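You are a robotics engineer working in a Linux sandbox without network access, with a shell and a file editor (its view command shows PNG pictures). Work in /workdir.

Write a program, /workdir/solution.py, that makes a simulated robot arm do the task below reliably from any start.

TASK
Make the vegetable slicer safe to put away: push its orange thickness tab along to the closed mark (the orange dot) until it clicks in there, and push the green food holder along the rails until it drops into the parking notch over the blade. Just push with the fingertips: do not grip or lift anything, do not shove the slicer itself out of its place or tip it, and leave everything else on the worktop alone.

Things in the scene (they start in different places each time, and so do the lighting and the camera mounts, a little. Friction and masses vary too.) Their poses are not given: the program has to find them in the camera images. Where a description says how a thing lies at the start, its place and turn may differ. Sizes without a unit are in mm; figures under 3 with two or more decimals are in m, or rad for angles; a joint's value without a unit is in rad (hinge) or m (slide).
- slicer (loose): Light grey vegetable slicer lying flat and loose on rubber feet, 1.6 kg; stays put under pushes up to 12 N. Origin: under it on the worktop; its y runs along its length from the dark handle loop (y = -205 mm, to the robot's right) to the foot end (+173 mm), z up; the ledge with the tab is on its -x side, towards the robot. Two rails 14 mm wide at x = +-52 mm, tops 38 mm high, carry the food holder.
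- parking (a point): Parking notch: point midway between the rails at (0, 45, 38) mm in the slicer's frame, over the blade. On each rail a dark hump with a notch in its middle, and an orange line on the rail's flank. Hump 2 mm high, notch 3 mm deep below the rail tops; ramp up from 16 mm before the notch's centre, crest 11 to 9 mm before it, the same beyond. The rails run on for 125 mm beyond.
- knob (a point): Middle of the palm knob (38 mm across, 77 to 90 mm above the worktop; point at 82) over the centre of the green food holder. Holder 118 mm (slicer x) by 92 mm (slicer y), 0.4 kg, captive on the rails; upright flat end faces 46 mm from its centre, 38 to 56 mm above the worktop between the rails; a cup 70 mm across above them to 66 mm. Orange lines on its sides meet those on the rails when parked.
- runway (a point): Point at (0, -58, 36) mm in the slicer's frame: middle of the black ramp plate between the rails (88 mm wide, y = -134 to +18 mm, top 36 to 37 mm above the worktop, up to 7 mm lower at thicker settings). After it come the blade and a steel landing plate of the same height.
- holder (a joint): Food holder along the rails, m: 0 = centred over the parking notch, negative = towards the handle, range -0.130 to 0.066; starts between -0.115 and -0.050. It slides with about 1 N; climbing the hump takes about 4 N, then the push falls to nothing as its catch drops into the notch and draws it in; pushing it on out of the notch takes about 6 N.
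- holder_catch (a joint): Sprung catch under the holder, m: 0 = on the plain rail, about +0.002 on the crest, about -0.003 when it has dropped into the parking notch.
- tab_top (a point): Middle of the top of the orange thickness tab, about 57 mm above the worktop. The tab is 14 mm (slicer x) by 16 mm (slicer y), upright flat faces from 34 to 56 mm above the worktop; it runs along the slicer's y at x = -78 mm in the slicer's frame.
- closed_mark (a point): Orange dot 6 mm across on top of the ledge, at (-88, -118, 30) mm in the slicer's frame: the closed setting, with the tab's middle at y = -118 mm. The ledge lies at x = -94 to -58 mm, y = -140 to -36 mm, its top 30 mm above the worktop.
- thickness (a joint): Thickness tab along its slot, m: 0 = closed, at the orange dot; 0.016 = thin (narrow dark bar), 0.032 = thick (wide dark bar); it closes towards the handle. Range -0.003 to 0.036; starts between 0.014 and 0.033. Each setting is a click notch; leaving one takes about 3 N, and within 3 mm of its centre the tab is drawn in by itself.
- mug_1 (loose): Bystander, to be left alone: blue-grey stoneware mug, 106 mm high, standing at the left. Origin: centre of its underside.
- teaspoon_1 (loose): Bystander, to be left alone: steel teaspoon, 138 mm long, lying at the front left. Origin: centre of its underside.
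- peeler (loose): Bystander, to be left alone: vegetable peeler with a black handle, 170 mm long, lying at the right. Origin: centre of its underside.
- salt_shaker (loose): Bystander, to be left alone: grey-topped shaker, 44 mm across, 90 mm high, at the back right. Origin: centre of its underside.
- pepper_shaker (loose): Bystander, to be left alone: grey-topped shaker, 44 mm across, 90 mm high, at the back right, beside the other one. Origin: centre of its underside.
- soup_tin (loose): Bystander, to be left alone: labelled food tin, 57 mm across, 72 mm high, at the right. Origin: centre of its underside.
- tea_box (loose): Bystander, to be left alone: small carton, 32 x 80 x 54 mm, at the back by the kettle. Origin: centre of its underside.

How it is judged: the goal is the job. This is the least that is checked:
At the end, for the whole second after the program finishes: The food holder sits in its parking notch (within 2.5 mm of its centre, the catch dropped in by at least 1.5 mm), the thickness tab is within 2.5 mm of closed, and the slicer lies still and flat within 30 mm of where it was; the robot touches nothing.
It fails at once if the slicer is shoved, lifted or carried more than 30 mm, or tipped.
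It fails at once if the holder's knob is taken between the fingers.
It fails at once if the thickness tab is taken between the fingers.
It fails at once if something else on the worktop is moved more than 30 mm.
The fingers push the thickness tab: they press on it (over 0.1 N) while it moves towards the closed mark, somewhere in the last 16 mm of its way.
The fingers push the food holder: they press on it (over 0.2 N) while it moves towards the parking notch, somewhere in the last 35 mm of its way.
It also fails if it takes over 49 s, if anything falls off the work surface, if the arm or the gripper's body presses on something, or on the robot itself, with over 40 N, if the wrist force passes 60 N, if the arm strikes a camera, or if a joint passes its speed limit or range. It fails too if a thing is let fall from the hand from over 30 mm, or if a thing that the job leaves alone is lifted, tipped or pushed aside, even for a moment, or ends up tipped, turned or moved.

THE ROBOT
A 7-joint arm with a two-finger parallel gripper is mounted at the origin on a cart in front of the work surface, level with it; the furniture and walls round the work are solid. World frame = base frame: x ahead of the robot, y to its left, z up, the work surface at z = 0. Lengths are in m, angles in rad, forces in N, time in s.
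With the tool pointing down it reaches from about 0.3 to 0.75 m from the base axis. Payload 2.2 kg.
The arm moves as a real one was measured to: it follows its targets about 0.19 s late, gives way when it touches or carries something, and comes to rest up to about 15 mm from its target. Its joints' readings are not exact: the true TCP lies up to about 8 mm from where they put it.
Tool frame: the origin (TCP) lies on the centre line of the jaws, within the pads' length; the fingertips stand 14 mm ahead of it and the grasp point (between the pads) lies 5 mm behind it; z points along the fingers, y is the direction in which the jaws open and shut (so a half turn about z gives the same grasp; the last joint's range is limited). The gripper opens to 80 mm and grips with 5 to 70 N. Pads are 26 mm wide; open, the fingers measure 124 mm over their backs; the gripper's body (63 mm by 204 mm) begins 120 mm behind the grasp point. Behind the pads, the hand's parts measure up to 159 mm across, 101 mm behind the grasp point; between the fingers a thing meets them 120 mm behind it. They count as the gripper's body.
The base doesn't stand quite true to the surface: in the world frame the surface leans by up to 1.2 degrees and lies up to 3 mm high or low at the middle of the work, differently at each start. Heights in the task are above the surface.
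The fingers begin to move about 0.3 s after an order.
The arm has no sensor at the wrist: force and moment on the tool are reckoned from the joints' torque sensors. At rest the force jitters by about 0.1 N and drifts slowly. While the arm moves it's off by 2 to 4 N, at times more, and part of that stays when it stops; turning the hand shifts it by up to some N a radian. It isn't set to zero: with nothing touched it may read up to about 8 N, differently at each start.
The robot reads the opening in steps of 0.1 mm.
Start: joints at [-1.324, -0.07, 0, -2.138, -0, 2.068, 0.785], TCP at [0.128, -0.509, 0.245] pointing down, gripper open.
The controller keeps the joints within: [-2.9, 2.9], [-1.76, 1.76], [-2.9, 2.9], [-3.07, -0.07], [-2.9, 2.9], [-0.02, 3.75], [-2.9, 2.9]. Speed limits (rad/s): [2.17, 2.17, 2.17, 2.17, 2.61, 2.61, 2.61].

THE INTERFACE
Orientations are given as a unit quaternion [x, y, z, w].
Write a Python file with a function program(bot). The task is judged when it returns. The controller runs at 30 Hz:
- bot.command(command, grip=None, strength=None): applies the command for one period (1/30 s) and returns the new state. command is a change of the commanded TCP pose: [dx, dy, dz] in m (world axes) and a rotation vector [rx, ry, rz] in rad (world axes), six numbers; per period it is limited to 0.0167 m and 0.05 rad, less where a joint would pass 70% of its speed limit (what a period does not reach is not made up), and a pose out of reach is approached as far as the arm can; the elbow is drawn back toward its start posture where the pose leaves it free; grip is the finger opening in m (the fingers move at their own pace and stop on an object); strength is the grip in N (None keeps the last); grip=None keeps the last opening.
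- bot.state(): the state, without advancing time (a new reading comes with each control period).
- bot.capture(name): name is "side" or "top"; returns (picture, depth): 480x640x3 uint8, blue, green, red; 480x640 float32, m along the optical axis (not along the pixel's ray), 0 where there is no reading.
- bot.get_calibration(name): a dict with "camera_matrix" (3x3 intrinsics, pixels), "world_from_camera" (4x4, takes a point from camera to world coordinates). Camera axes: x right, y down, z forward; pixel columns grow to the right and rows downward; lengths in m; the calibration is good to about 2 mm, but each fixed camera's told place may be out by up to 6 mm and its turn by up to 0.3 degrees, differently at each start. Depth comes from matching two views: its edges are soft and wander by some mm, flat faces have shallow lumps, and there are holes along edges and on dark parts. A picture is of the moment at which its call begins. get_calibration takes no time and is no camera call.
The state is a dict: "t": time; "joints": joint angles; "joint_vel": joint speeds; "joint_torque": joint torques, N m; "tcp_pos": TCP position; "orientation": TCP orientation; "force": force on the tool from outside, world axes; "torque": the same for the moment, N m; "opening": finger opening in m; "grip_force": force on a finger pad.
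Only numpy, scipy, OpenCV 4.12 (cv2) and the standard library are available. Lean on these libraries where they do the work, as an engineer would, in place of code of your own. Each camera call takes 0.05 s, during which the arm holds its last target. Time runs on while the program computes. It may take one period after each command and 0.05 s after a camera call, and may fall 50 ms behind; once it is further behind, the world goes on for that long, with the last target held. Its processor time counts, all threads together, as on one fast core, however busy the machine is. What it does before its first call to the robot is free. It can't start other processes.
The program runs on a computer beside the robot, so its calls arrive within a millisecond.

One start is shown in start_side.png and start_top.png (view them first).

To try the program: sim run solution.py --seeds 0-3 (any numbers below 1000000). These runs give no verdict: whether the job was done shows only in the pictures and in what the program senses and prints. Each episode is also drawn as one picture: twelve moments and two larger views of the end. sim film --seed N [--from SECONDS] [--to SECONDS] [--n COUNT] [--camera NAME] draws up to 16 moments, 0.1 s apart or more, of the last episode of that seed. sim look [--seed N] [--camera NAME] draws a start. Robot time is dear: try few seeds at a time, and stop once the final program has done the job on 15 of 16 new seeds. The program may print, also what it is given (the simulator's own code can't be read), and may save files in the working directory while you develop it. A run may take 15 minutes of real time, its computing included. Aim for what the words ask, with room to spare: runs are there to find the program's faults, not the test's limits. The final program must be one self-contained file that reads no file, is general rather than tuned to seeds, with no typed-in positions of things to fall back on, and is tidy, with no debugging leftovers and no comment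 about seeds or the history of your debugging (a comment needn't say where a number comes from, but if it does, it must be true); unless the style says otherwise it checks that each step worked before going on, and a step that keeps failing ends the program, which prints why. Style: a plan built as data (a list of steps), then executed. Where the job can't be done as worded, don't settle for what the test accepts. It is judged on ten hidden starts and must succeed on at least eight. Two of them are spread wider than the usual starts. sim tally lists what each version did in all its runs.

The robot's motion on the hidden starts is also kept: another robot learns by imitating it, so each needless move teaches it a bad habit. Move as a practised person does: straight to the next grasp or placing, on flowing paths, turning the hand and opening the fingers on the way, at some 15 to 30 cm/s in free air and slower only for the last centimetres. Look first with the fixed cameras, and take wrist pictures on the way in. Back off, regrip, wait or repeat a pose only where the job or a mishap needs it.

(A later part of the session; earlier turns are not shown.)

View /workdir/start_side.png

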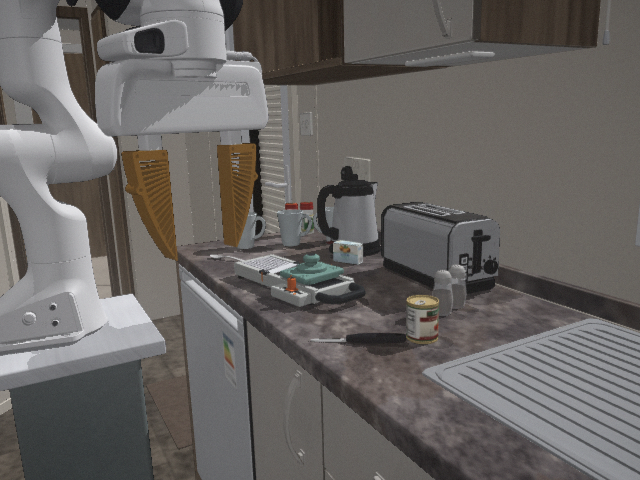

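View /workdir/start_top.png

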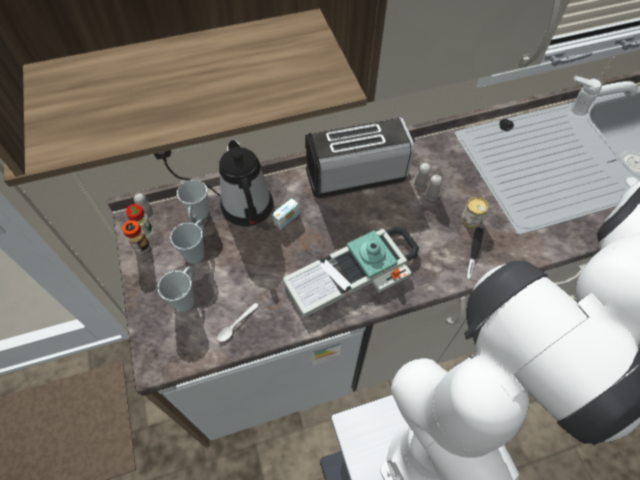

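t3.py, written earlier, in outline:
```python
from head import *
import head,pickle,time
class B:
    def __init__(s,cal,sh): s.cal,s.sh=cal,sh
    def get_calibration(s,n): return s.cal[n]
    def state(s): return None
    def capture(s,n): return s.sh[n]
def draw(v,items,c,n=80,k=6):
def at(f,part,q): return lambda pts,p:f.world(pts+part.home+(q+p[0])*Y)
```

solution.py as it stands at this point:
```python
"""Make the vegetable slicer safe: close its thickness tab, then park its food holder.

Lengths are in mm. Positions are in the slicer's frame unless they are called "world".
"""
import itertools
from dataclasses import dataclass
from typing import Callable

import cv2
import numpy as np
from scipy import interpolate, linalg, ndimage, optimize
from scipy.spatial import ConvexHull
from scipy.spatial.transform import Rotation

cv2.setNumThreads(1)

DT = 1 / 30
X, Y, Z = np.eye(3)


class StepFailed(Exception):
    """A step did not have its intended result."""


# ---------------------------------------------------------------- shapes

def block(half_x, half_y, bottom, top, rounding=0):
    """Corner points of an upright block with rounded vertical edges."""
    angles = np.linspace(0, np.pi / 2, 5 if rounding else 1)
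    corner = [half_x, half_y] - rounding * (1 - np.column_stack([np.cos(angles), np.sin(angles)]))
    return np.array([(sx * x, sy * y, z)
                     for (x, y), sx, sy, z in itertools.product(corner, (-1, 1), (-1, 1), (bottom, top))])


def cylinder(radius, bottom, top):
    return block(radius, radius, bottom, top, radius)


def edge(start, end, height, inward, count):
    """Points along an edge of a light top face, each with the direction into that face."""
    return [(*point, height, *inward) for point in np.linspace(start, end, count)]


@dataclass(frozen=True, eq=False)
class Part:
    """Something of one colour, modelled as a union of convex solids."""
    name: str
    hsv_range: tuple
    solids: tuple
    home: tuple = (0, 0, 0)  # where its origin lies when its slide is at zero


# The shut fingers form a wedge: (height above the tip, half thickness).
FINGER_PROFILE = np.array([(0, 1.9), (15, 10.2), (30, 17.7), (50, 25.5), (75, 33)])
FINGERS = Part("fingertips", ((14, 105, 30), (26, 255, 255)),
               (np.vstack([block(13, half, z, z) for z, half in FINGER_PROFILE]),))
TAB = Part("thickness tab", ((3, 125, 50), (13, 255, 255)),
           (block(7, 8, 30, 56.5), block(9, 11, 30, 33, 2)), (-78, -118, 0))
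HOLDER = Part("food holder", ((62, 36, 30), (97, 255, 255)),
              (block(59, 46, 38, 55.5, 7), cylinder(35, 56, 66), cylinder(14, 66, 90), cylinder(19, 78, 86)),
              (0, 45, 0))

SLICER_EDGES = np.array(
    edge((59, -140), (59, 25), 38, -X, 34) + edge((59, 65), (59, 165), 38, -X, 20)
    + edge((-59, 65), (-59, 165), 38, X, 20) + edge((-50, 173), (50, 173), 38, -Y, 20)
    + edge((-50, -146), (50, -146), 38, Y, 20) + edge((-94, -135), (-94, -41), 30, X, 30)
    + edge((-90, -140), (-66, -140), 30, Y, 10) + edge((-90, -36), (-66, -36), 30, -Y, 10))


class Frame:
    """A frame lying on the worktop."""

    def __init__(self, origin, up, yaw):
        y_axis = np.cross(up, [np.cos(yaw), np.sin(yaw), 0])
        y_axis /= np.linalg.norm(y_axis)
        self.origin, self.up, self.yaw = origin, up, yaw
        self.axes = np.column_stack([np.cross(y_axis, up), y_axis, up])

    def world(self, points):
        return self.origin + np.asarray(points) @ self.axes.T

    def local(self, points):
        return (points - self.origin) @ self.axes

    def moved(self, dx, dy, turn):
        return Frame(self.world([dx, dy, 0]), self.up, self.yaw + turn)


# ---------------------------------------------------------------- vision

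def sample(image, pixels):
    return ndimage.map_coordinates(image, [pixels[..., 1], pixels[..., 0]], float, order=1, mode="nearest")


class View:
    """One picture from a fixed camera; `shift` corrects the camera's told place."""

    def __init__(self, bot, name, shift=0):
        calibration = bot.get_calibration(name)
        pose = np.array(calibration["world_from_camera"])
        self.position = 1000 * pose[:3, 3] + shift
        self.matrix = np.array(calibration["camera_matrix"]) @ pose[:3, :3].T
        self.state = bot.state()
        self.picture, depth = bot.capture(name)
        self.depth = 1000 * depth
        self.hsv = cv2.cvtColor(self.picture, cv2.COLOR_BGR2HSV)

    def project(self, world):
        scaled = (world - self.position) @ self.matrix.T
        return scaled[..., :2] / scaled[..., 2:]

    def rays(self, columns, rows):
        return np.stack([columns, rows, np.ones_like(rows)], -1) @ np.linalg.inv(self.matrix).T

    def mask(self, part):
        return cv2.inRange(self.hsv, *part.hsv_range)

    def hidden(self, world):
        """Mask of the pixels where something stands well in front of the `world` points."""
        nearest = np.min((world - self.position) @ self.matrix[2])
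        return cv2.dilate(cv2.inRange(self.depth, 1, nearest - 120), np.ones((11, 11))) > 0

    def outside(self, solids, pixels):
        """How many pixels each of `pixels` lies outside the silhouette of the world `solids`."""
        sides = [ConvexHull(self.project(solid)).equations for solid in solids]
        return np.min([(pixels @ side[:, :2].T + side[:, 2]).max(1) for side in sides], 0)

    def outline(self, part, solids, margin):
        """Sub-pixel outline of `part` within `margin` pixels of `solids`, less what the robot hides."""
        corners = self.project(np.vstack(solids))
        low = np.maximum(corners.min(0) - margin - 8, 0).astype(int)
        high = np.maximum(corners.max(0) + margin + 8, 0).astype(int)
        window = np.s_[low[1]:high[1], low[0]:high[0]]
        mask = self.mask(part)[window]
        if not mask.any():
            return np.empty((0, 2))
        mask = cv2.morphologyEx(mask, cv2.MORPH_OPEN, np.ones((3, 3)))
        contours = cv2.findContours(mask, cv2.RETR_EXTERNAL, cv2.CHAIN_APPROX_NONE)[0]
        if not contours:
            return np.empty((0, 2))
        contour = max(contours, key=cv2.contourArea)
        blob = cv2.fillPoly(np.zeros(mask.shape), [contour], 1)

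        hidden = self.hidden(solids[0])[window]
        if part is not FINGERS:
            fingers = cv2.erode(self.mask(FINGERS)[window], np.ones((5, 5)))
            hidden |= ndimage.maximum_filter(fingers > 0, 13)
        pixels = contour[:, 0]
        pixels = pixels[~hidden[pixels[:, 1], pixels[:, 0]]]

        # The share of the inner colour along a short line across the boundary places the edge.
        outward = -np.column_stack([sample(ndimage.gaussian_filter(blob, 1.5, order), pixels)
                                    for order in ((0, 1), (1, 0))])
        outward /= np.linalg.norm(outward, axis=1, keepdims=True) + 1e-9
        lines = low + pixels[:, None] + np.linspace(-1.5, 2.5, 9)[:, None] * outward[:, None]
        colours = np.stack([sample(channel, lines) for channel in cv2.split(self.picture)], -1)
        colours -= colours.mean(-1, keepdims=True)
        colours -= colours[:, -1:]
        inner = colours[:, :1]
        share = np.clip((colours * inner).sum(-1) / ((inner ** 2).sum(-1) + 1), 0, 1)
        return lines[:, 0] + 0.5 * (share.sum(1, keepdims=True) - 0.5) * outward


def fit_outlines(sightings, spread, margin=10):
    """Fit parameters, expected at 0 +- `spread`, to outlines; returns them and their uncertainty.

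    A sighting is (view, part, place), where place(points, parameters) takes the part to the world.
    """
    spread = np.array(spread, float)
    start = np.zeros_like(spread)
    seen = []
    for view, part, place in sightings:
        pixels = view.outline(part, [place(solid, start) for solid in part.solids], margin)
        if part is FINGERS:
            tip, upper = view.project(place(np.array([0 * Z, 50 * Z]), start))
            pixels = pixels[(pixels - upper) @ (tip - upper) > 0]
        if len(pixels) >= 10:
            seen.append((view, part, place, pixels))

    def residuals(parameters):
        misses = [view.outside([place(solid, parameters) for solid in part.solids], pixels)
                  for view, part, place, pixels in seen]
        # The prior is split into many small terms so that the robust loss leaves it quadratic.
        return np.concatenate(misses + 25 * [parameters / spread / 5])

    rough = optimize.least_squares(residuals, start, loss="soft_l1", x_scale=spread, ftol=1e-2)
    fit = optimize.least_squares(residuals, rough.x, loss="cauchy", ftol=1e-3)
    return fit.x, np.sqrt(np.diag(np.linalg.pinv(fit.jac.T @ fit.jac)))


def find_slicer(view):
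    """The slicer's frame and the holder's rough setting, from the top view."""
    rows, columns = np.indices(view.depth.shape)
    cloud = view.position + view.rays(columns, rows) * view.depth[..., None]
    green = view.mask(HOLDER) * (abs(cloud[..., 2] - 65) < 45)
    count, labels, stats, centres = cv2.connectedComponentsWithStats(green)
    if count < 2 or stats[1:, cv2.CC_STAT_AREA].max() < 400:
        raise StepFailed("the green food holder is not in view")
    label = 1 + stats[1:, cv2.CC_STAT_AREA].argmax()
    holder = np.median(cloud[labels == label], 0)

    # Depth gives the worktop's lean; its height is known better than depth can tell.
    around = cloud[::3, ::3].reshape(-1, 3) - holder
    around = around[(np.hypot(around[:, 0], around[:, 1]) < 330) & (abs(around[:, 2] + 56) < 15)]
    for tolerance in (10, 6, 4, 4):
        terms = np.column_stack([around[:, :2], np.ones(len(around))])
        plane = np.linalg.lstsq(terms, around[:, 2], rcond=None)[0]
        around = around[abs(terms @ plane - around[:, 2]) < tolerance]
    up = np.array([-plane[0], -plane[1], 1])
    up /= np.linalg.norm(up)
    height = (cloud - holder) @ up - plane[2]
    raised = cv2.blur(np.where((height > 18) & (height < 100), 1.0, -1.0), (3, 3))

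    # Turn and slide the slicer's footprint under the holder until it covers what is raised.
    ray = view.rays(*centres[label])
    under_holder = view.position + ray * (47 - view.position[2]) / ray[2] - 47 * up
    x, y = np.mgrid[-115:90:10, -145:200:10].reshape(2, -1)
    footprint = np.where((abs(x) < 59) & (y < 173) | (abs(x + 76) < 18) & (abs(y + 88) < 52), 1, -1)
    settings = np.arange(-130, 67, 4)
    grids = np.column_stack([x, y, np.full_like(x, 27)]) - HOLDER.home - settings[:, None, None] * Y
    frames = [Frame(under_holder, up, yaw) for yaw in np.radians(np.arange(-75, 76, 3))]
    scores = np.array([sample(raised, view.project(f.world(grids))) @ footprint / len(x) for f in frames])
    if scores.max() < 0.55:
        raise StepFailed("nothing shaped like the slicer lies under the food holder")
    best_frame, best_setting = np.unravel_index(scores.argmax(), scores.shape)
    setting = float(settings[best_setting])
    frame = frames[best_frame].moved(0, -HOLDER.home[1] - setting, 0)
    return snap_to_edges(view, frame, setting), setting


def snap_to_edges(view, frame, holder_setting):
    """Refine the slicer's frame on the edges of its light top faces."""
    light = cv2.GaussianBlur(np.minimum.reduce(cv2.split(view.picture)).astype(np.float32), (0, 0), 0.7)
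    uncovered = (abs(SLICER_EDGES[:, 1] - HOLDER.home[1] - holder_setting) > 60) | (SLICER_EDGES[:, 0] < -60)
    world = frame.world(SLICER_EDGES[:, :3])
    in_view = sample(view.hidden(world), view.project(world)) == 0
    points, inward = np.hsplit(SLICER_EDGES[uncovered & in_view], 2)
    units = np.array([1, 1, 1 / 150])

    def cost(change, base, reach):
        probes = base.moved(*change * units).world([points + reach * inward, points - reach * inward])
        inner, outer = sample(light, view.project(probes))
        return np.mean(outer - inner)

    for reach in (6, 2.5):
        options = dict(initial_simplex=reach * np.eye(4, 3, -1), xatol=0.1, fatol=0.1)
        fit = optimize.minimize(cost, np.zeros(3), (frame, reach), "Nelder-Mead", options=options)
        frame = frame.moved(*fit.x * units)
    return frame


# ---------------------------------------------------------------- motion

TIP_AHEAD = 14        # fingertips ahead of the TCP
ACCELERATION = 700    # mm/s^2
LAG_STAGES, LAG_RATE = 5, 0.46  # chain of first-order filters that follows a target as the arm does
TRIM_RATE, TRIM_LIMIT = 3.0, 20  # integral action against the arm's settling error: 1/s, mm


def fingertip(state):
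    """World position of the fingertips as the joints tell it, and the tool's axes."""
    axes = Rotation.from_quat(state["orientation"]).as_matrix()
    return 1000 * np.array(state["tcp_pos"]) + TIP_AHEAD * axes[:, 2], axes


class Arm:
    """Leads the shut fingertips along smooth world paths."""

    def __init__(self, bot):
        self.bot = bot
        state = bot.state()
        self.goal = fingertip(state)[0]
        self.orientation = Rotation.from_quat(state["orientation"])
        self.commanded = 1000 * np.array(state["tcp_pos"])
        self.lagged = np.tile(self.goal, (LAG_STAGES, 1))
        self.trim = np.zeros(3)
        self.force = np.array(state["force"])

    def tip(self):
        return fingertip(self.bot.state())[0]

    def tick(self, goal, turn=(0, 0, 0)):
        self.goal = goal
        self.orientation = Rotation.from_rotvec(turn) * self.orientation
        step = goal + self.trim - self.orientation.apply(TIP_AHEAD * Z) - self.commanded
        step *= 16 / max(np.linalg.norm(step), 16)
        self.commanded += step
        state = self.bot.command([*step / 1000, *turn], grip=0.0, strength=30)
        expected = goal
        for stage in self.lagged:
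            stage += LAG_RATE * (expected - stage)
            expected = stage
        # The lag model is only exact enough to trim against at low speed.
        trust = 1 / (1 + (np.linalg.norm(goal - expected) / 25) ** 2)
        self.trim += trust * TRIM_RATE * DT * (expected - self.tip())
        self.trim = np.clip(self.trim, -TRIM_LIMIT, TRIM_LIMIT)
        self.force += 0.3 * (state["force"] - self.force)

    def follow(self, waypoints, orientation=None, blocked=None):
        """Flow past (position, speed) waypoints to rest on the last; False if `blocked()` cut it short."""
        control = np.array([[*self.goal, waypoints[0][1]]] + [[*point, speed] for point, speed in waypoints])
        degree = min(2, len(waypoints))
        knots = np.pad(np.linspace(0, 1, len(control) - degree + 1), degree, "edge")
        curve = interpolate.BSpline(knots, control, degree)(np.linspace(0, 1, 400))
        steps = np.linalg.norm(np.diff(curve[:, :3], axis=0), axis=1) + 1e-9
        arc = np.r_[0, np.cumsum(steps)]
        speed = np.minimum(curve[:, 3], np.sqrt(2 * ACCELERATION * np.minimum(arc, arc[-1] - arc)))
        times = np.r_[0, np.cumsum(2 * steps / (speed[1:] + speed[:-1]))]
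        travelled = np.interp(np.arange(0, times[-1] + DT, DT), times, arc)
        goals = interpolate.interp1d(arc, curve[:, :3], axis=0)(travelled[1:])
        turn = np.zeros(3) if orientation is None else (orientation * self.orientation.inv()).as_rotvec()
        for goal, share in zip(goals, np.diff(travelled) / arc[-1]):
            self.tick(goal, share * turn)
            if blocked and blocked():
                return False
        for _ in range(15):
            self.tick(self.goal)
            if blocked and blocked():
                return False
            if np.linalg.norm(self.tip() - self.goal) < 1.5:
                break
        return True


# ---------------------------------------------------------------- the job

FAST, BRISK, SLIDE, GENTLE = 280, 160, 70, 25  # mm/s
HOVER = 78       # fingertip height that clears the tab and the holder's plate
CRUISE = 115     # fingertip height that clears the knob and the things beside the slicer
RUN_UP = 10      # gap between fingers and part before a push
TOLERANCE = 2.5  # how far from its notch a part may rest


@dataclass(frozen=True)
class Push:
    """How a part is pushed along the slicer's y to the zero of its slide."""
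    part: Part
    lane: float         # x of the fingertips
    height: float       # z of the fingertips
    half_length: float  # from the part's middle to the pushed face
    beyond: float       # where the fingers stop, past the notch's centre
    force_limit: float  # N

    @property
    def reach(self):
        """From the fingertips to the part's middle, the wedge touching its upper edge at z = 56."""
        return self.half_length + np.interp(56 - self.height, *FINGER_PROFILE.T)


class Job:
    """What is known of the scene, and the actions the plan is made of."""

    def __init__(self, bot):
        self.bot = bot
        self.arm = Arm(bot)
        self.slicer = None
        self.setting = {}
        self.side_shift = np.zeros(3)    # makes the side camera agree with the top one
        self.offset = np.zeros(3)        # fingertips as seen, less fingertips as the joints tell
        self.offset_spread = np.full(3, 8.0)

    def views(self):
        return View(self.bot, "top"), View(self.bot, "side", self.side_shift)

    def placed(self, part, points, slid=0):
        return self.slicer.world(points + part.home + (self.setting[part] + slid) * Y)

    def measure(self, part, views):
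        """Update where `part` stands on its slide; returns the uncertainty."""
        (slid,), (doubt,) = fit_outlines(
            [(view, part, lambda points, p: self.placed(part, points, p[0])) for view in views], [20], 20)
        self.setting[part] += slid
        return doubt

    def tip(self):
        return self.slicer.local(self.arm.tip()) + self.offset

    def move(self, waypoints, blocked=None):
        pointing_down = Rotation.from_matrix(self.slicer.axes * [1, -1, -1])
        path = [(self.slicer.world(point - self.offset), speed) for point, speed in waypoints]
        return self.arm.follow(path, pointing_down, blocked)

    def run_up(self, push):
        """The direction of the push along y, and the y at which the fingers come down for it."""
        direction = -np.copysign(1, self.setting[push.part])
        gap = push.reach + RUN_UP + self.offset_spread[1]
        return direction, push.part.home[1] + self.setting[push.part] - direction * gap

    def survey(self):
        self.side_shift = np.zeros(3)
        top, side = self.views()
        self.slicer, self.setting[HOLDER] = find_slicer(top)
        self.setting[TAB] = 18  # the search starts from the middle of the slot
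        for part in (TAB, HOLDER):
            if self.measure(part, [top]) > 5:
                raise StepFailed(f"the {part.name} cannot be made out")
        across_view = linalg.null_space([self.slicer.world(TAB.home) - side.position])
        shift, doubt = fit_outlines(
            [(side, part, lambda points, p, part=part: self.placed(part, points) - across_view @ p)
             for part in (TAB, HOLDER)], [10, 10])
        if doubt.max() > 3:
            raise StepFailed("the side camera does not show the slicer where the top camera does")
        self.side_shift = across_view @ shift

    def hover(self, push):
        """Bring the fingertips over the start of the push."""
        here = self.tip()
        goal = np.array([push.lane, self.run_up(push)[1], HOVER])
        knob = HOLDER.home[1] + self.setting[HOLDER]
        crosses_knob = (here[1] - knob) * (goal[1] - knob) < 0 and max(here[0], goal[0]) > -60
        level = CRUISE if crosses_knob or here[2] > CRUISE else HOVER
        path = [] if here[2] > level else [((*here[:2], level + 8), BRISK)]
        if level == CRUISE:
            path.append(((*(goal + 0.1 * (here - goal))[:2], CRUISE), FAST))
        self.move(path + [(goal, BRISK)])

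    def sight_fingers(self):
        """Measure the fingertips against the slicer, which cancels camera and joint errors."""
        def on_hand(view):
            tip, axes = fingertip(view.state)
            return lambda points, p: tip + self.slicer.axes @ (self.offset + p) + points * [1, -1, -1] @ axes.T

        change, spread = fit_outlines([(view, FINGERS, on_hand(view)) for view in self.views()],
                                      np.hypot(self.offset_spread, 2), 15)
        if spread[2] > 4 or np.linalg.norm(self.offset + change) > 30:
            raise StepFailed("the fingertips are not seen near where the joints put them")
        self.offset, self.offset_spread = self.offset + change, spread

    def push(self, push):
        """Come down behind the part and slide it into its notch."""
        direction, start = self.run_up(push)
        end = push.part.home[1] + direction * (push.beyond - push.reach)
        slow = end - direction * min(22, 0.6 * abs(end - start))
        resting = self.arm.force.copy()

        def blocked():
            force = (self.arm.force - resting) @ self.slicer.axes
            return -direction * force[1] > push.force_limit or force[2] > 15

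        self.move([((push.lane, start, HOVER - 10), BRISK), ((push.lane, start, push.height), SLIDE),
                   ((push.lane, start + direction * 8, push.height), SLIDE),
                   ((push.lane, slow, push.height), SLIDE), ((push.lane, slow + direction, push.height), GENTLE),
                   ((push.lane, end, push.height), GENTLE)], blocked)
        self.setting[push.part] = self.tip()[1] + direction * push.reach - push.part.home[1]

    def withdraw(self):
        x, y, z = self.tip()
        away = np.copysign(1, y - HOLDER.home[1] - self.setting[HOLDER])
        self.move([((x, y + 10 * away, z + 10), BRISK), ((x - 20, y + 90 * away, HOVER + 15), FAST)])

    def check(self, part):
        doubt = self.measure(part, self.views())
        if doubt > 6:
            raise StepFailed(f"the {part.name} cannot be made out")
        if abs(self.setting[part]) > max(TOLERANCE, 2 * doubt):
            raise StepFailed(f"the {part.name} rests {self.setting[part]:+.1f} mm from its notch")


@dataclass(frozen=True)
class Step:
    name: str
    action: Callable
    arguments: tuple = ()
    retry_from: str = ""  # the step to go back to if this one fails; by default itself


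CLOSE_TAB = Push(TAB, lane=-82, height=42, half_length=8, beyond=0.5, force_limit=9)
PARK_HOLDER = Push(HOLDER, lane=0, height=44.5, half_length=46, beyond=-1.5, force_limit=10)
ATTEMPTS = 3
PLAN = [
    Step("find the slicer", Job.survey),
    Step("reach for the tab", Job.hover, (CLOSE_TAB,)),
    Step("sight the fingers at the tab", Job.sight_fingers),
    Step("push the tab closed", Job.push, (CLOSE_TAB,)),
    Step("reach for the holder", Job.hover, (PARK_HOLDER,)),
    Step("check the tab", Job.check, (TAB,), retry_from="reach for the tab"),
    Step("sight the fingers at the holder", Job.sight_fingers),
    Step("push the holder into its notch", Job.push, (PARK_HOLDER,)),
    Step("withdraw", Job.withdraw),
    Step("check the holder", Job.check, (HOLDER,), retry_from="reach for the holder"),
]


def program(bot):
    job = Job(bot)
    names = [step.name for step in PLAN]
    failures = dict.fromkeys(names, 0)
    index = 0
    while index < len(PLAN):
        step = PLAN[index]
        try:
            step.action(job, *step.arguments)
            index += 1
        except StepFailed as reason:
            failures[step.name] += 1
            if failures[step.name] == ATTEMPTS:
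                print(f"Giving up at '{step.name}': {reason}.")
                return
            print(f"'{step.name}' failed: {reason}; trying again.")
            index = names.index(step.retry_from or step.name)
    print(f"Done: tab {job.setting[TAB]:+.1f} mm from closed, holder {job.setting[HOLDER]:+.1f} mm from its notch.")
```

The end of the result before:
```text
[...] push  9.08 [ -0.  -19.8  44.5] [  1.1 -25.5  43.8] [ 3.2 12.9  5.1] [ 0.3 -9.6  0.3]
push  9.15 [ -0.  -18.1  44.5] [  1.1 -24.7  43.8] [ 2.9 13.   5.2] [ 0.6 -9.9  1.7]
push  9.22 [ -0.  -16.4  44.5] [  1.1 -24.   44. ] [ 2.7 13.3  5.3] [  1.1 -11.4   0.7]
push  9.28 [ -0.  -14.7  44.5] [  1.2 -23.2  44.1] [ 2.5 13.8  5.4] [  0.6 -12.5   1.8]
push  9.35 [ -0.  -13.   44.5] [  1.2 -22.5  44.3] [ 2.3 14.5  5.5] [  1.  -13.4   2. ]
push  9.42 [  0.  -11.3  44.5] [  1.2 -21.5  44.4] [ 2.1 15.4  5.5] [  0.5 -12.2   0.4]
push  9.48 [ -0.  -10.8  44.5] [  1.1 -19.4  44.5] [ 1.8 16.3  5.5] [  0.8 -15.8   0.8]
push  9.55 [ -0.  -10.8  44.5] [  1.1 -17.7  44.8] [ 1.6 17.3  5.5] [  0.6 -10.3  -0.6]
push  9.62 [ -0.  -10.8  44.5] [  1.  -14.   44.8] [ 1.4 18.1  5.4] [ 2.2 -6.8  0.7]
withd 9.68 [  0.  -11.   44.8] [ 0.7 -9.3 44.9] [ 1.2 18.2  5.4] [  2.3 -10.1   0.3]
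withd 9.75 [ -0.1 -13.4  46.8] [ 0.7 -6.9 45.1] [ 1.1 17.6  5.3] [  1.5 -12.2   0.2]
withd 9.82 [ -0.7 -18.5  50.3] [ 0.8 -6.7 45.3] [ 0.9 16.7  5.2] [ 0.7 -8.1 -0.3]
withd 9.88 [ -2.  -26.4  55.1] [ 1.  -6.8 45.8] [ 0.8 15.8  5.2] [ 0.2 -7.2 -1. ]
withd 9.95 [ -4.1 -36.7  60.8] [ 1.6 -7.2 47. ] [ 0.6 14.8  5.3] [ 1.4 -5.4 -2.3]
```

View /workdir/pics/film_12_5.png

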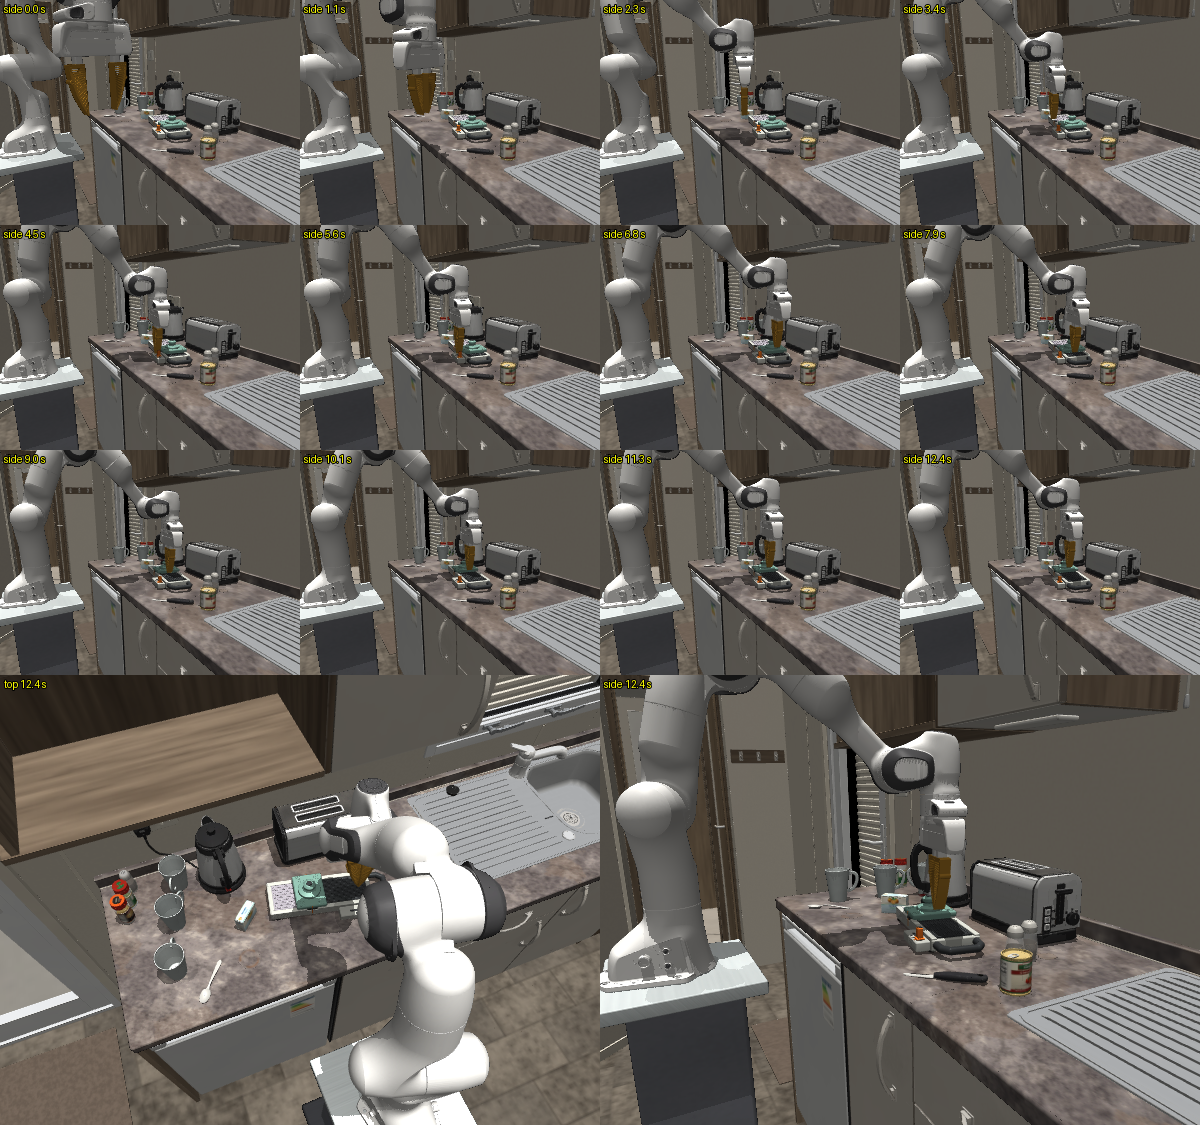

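```bash
cd /workdir; cat > t6.py <<'E'
from t3 import *
import sys
rows=[]
for n in sys.argv[1:]:
    D=pickle.load(open(n,'rb'));S=D['shots']
    bs=[(S[i][0],B(D['cal'],dict(top=S[i][3],side=S[i+1][3]))) for i in range(len(S)-1) if (S[i][1],S[i+1][1])==('top','side')]
    v,f,q,tb,sh=setup(bs[0][1]);r=[]
    for nm,b in bs:
        if not nm.startswith(('check','find')): continue
        vs=[View(b,'top'),View(b,'side',sh)];Q=tb if nm[0]=='f' else 0
        f2=snap_to_edges(vs[0],f,0 if 'holder' in nm else q)
        print('  ',nm,[np.r_[fit_outlines([(v,TAB,at(f,TAB,Q))],[20],20)] for v in vs],'slicer moved',f.local(f2.origin)[:2],round(np.degrees(f2.yaw-f.yaw),2))
        r+=[draw(v,[(TAB,[at(f,TAB,Q)(s,[0]) for s in TAB.solids])],f.world([-78,-110,40]),30,10) for v in vs]
    rows.append(np.hstack(r[:6]))
cv2.imwrite('v.png',np.vstack(rows))
E
python3 t6.py data/r_*
```

View /workdir/v.png

```text
[483.3 132.5   0.2] 28.3 -93.3 [0.5] 17.6 [1.5] [-6.5  2.2 -2.7] [0.6 0.5] 0.146 0.033
   find the slicer [array([-0. ,  1.5]), array([-2.,  1.])] slicer moved [-0.1 -0. ] -0.01
   check the tab [array([0., 1.]), array([-0.3,  1.3])] slicer moved [-0.9 -0.4] -0.39
   check the holder [array([0.6, 1.2]), array([-0.5,  1.5])] slicer moved [-0.2 -0.6] -0.09
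[587.5 -66.4   1.1] -12.8 -111.0 [0.5] 22.6 [1.] [-4.7  2.3 -0.7] [0.5 0.3] 0.147 0.035
   find the slicer [array([0., 1.]), array([0.1, 2.5])] slicer moved [ 0.1 -0. ] -0.01
   check the tab [array([ 0., 20.]), array([-1.5,  2. ])] slicer moved [ 0.1 -1. ] 0.11
   check the holder [array([ 0., 20.]), array([2., 2.])] slicer moved [-0.1 -1.1] 0.07
```

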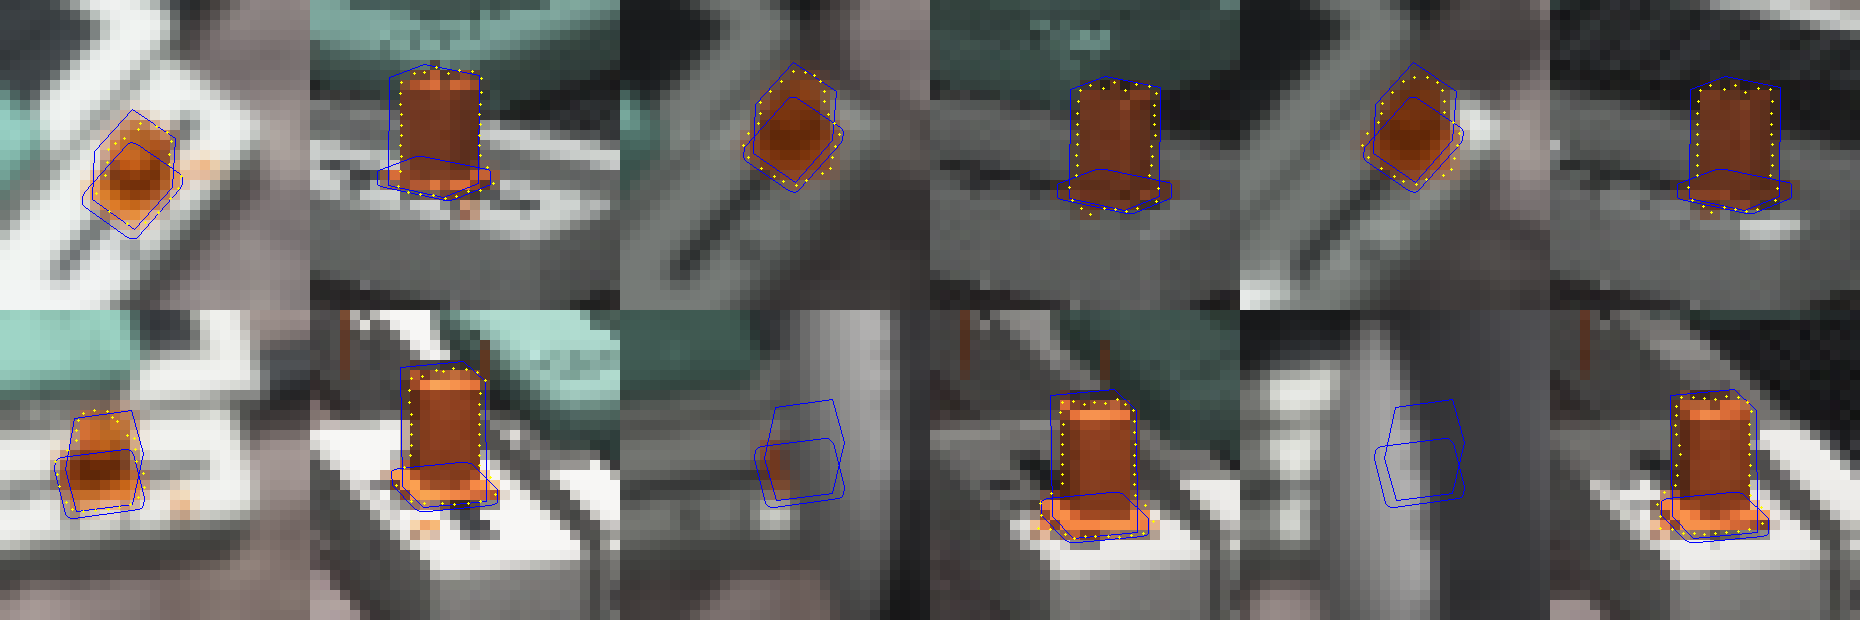

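```bash
cd /workdir; python3 - <<'E'
s=open('head.py').read()
s=s.replace('block(7, 8, 30, 56.5)','block(7, 8, 30, 56, 2.5)')
open('head.py','w').write(s)
s=open('tail.py').read()
def rep(a,b):
    global s
    assert s.count(a)==1,a
    s=s.replace(a,b)
def between(a,b,new):
    global s
    i=s.index(a);j=s.index(b,i);s=s[:i]+new+s[j:]
rep('expected) / 25)','expected) / 12)')
between('    def follow','        control =','''    def unwind(self):
        """Fold the trim that a push has built up into the goal, so that the next path takes it back."""
        self.goal, self.trim = self.goal + self.trim, np.zeros(3)
        self.lagged[:] = self.tip()

    def arrived(self):
        return np.linalg.norm(self.tip() - self.goal) < 7 and self.speed < 25

    def follow(self, waypoints, orientation, until=None):
        """Flow past (position, speed) waypoints to rest on the last, or `until()` says so."""
''')
rep('np.zeros(3) if orientation is None else ','')
between('            if blocked and blocked():','\n\n# -----','''            if until and until():
                return
        for _ in range(SETTLE_TICKS):
            self.tick(self.goal)
            if (until or self.arrived)():
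                return
''')
rep('''        self.force = np.array(state["force"])
''','''        self.force = np.array(state["force"])
        self.speed = 0.0
''')
rep('''        state = self.bot.command([*step / 1000, *turn], grip=0.0, strength=30)
''','''        before = self.tip()
        state = self.bot.command([*step / 1000, *turn], grip=0.0, strength=30)
        self.speed = np.linalg.norm(self.tip() - before) / DT
''')
rep('step *= 16 / max(np.linalg.norm(step), 16)','step *= MAX_STEP / max(np.linalg.norm(step), MAX_STEP)')
rep('ACCELERATION = 700    # mm/s^2\n','ACCELERATION = 700    # mm/s^2\nMAX_STEP = 16         # per control period\nSETTLE_TICKS = 30     # longest wait at the end of a path\n')
rep('280, 160, 70, 25','280, 160, 55, 25')
rep('TOLERANCE = 2.5  # how far from its notch a part may rest\n','TOLERANCE = 2.5  # how far from its notch a part may rest\nPUSH_LIMIT, PRESS_LIMIT = 11, 15  # N along the slicer and down on it; more ends a push\n')
between('    beyond: float','\n    @property','''    draw_in: float      # this near its centre, the notch takes the part the rest of the way
    lean: float         # degrees the hand leans away from the robot, baring the fingertips to the top camera
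''')
between('    def move(','    def run_up','''    def move(self, waypoints, lean=0, until=None):
        hand = Rotation.from_matrix(self.slicer.axes) * Rotation.from_euler("xy", [180, lean], degrees=True)
        path = [(self.slicer.world(point - self.offset), speed) for point, speed in waypoints]
        self.arm.follow(path, hand, until)

''')
rep('''        self.offset_spread = np.full(3, 8.0)
''','''        self.offset_spread = np.full(3, 8.0)
        self.heading = 0                 # direction along y of the latest push
''')
rep('''        path = [] if here[2] > level else [((*here[:2], level + 8), BRISK)]
''','''        path = []
        if here[2] < level:
            clear = here - 5 * self.heading * Y
            path += [(clear, BRISK), ((*clear[:2], level), BRISK)]
''')
rep('self.move(path + [(goal, BRISK)])','self.move(path + [(goal, BRISK)], push.lean)')
between('        direction, start = self.run_up(push)','\n\n@dataclass(frozen=True)\nclass Step','''        direction, start = self.run_up(push)
        end = push.part.home[1] + direction * (self.offset_spread[1] / 2 - push.reach)
        slow = end - direction * min(22, 0.6 * abs(end - start))
        resting = self.arm.force.copy()

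        def remaining():
            return direction * (end - self.tip()[1])

        def over():
            force = (self.arm.force - resting) @ self.slicer.axes
            return remaining() < push.draw_in or -direction * force[1] > PUSH_LIMIT or force[2] > PRESS_LIMIT

        stroke = [(start, SLIDE), (start + direction * RUN_UP / 2, SLIDE), (slow, SLIDE),
                  (slow + direction, GENTLE), (end, GENTLE)]
        self.move([((push.lane, start, HOVER - 10), BRISK)]
                  + [((push.lane, y, push.height), speed) for y, speed in stroke], push.lean, over)
        self.arm.unwind()
        self.heading = direction
        self.setting[push.part] = -direction * remaining()

    def withdraw(self):
        here, back = self.tip(), -self.heading * Y
        self.move([(here + 12 * back, BRISK), (here + 80 * back + 45 * Z, FAST)])

    def check(self, part):
        """See that `part` rests in its notch, as closely as the cameras that see it can tell."""
        views = self.views()

        def seated():
            doubt = self.measure(part, views)
            if doubt > 4:
                raise StepFailed(f"the {part.name} cannot be made out")
            return abs(self.setting[part]) < max(TOLERANCE, 3 * doubt)

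        if not seated():
            self.slicer = snap_to_edges(views[0], self.slicer, self.setting[HOLDER])  # it may have slid
            if not seated():
                raise StepFailed(f"the {part.name} rests {self.setting[part]:+.1f} mm from its notch")
''')
rep('height=42, half_length=8, beyond=0.5, force_limit=9','height=43, half_length=8, draw_in=2, lean=10')
rep('height=44.5, half_length=46, beyond=-1.5, force_limit=10','height=45, half_length=46, draw_in=4.5, lean=0')
a='''    Step("check the tab", Job.check, (TAB,), retry_from="reach for the tab"),\n'''
b='''    Step("sight the fingers at the holder", Job.sight_fingers),\n'''
rep(a+b,b+a)
open('tail.py','w').write(s)
E
cat head.py tail.py > solution.py; cat solution.py dbg_tail.py > dbg.py; rm data/r_*; sim run dbg.py --seeds 1-4
```

```text
seed 1: ran (12.87 s, 0.14 s of it while the program computed)
  peaks (forces smoothed over 0.04 s; joint_speed as a share of its limit): {'wrist_N': 8.37, 'joint_speed': 0.24}
  printed:
     0.24 find the slicer                  tip [-508.8 -631.8  224.4] off [0. 0. 0.] [8. 8. 8.] H,T [-94.2  22.8]
     4.01 reach for the tab                tip [-80.5 -63.4  76.8] off [0. 0. 0.] [8. 8. 8.] H,T [-94.2  22.8]
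     4.11 sight the fingers at the tab     tip [-87.3 -50.7  76.1] off [-8.1 13.  -1.2] [0.5 0.5 0.8] H,T [-94.2  22.8]
     5.71 push the tab closed              tip [ -80.5 -100.8   42.6] off [-8.1 13.  -1.2] [0.5 0.5 0.8] H,T [-94.2   0.4]
     7.14 reach for the holder             tip [  -3.4 -113.7   76.9] off [-8.1 13.  -1.2] [0.5 0.5 0.8] H,T [-94.2   0.4]
     7.24 sight the fingers at the holder  tip [  -1.  -112.7   75.5] off [-7.8 13.1 -2.6] [0.6 0.7 0.7] H,T [-94.2   0.4]
     7.34 check the tab                    tip [   0.5 -112.4   75.6] off [-7.8 13.1 -2.6] [0.6 0.7 0.7] H,T [-94.2  -1.8]
    10.31 push the holder into its notch   tip [  0.8 -13.1  46. ] off [-7.8 13.1 -2.6] [0.6 0.7 0.7] H,T [-4.5 -1.8]
    11.47 withdraw                         tip [  6.5 -96.4  90.1] off [-7.8 13.1 -2.6] [0.6 0.7 0.7] H,T [-4.5 -1.8]
    11.57 check the holder                 tip [  5.1 -94.1  89.1] off [-7.8 13.1 -2.6] [0.6 0.7 0.7] H,T [ 0.4 -1.8]
    Done: tab -1.8 mm from closed, holder +0.4 mm from its notch.
    data/r_553_180.pkl yaw 6.9
seed 2: ran (11.87 s, 0.13 s of it while the program computed)
  peaks (forces smoothed over 0.04 s; joint_speed as a share of its limit): {'wrist_N': 8.19, 'joint_speed': 0.23}
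  printed:
     0.23 find the slicer                  tip [-421.4 -586.3  241.4] off [0. 0. 0.] [8. 8. 8.] H,T [-76.1  27.5]
     3.67 reach for the tab                tip [-82.1 -58.   77.7] off [0. 0. 0.] [8. 8. 8.] H,T [-76.1  27.5]
     3.77 sight the fingers at the tab     tip [-78.9 -54.3  76.5] off [ 1.6  4.1 -1.4] [0.5 0.6 0.7] H,T [-76.1  27.5]
     5.40 push the tab closed              tip [ -80.2 -100.5   40.9] off [ 1.6  4.1 -1.4] [0.5 0.6 0.7] H,T [-76.1   0.7]
     6.67 reach for the holder             tip [ -6.7 -97.4  78.6] off [ 1.6  4.1 -1.4] [0.5 0.6 0.7] H,T [-76.1   0.7]
     6.77 sight the fingers at the holder  tip [ -4.7 -96.6  76.9] off [ 1.8  4.3 -2. ] [0.5 0.7 0.7] H,T [-76.1   0.7]
     6.87 check the tab                    tip [ -3.2 -96.   76.3] off [ 1.8  4.3 -2. ] [0.5 0.7 0.7] H,T [-76.1  -0.3]
     9.40 push the holder into its notch   tip [  2.5 -10.3  45.8] off [ 1.8  4.3 -2. ] [0.5 0.7 0.7] H,T [-1.7 -0.3]
    10.47 withdraw                         tip [  5.5 -94.6  89. ] off [ 1.8  4.3 -2. ] [0.5 0.7 0.7] H,T [-1.7 -0.3]
    10.57 check the holder                 tip [  5.3 -92.9  89.5] off [ 1.8  4.3 -2. ] [0.5 0.7 0.7] H,T [-0.  -0.3]
    Done: tab -0.3 mm from closed, holder -0.0 mm from its notch.
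    data/r_545_85.pkl yaw 0.5
seed 3: ran (12.1 s, 0.13 s of it while the program computed)
  peaks (forces smoothed over 0.04 s; joint_speed as a share of its limit): {'wrist_N': 8.72, 'joint_speed': 0.23}
  printed:
     0.23 find the slicer                  tip [-489.4 -381.8  236.3] off [0. 0. 0.] [8. 8. 8.] H,T [-109.6   22.3]
     3.27 reach for the tab                tip [-83.7 -63.1  78.4] off [0. 0. 0.] [8. 8. 8.] H,T [-109.6   22.3]
     3.37 sight the fingers at the tab     tip [-84.  -61.5  80.6] off [-1.7  2.3  2.2] [0.5 0.5 0.6] H,T [-109.6   22.3]
     4.93 push the tab closed              tip [-80.5 -99.7  43. ] off [-1.7  2.3  2.2] [0.5 0.5 0.6] H,T [-109.6    1.5]
     6.27 reach for the holder             tip [  -5.9 -128.1   78.1] off [-1.7  2.3  2.2] [0.5 0.5 0.6] H,T [-109.6    1.5]
     6.37 sight the fingers at the holder  tip [  -4.8 -127.6   76.3] off [-2.3  2.8  1.7] [0.6 0.5 0.6] H,T [-109.6    1.5]
     6.47 check the tab                    tip [  -3.4 -127.6   75.8] off [-2.3  2.8  1.7] [0.6 0.5 0.6] H,T [-109.6    0.1]
     9.63 push the holder into its notch   tip [ -0.4 -10.8  45.7] off [-2.3  2.8  1.7] [0.6 0.5 0.6] H,T [-2.   0.1]
    10.70 withdraw                         tip [ -1.8 -93.8  86.4] off [-2.3  2.8  1.7] [0.6 0.5 0.6] H,T [-2.   0.1]
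    10.80 check the holder                 tip [ -1.9 -93.2  86.6] off [-2.3  2.8  1.7] [0.6 0.5 0.6] H,T [-1.   0.1]
    Done: tab +0.1 mm from closed, holder -1.0 mm from its notch.
    data/r_477_6.pkl yaw 18.2
seed 4: ran (12.06 s, 0.16 s of it while the program computed)
  peaks (forces smoothed over 0.04 s; joint_speed as a share of its limit): {'wrist_N': 8.89, 'joint_speed': 0.24}
  printed:
     0.26 find the slicer                  tip [-619.5 -395.4  223.3] off [0. 0. 0.] [8. 8. 8.] H,T [-93.3  16.9]
     3.69 reach for the tab                tip [-83.3 -68.2  77.7] off [0. 0. 0.] [8. 8. 8.] H,T [-93.3  16.9]
     3.79 sight the fingers at the tab     tip [-89.9 -60.1  72. ] off [-7.9  8.9 -5.9] [0.7 0.5 0.7] H,T [-93.3  16.9]
     5.19 push the tab closed              tip [-80.  -99.5  43.5] off [-7.9  8.9 -5.9] [0.7 0.5 0.7] H,T [-93.3   1.7]
     6.49 reach for the holder             tip [  -6.2 -112.2   77.9] off [-7.9  8.9 -5.9] [0.7 0.5 0.7] H,T [-93.3   1.7]
     6.59 sight the fingers at the holder  tip [  -4.1 -112.    75.6] off [-7.4  9.4 -7.2] [0.8 0.6 0.8] H,T [-93.3   1.7]
     6.69 check the tab                    tip [  -2.5 -112.1   75.2] off [-7.4  9.4 -7.2] [0.8 0.6 0.8] H,T [-93.3  -0. ]
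     9.59 push the holder into its notch   tip [  1.7 -12.7  46.9] off [-7.4  9.4 -7.2] [0.8 0.6 0.8] H,T [-4. -0.]
    10.66 withdraw                         tip [  0.2 -96.8  87.5] off [-7.4  9.4 -7.2] [0.8 0.6 0.8] H,T [-4. -0.]
    10.76 check the holder                 tip [  0.3 -96.1  87.9] off [-7.4  9.4 -7.2] [0.8 0.6 0.8] H,T [-0.5 -0. ]
    Done: tab -0.0 mm from closed, holder -0.5 mm from its notch.
    data/r_483_132.pkl yaw 28.3
seed 1 drawn, picture: /workdir/pics/film_16_1.png
seed 2 drawn, picture: /workdir/pics/film_16_2.png
seed 3 drawn, picture: /workdir/pics/film_16_3.png
seed 4 drawn, picture: /workdir/pics/film_16_4.png
4 run
```

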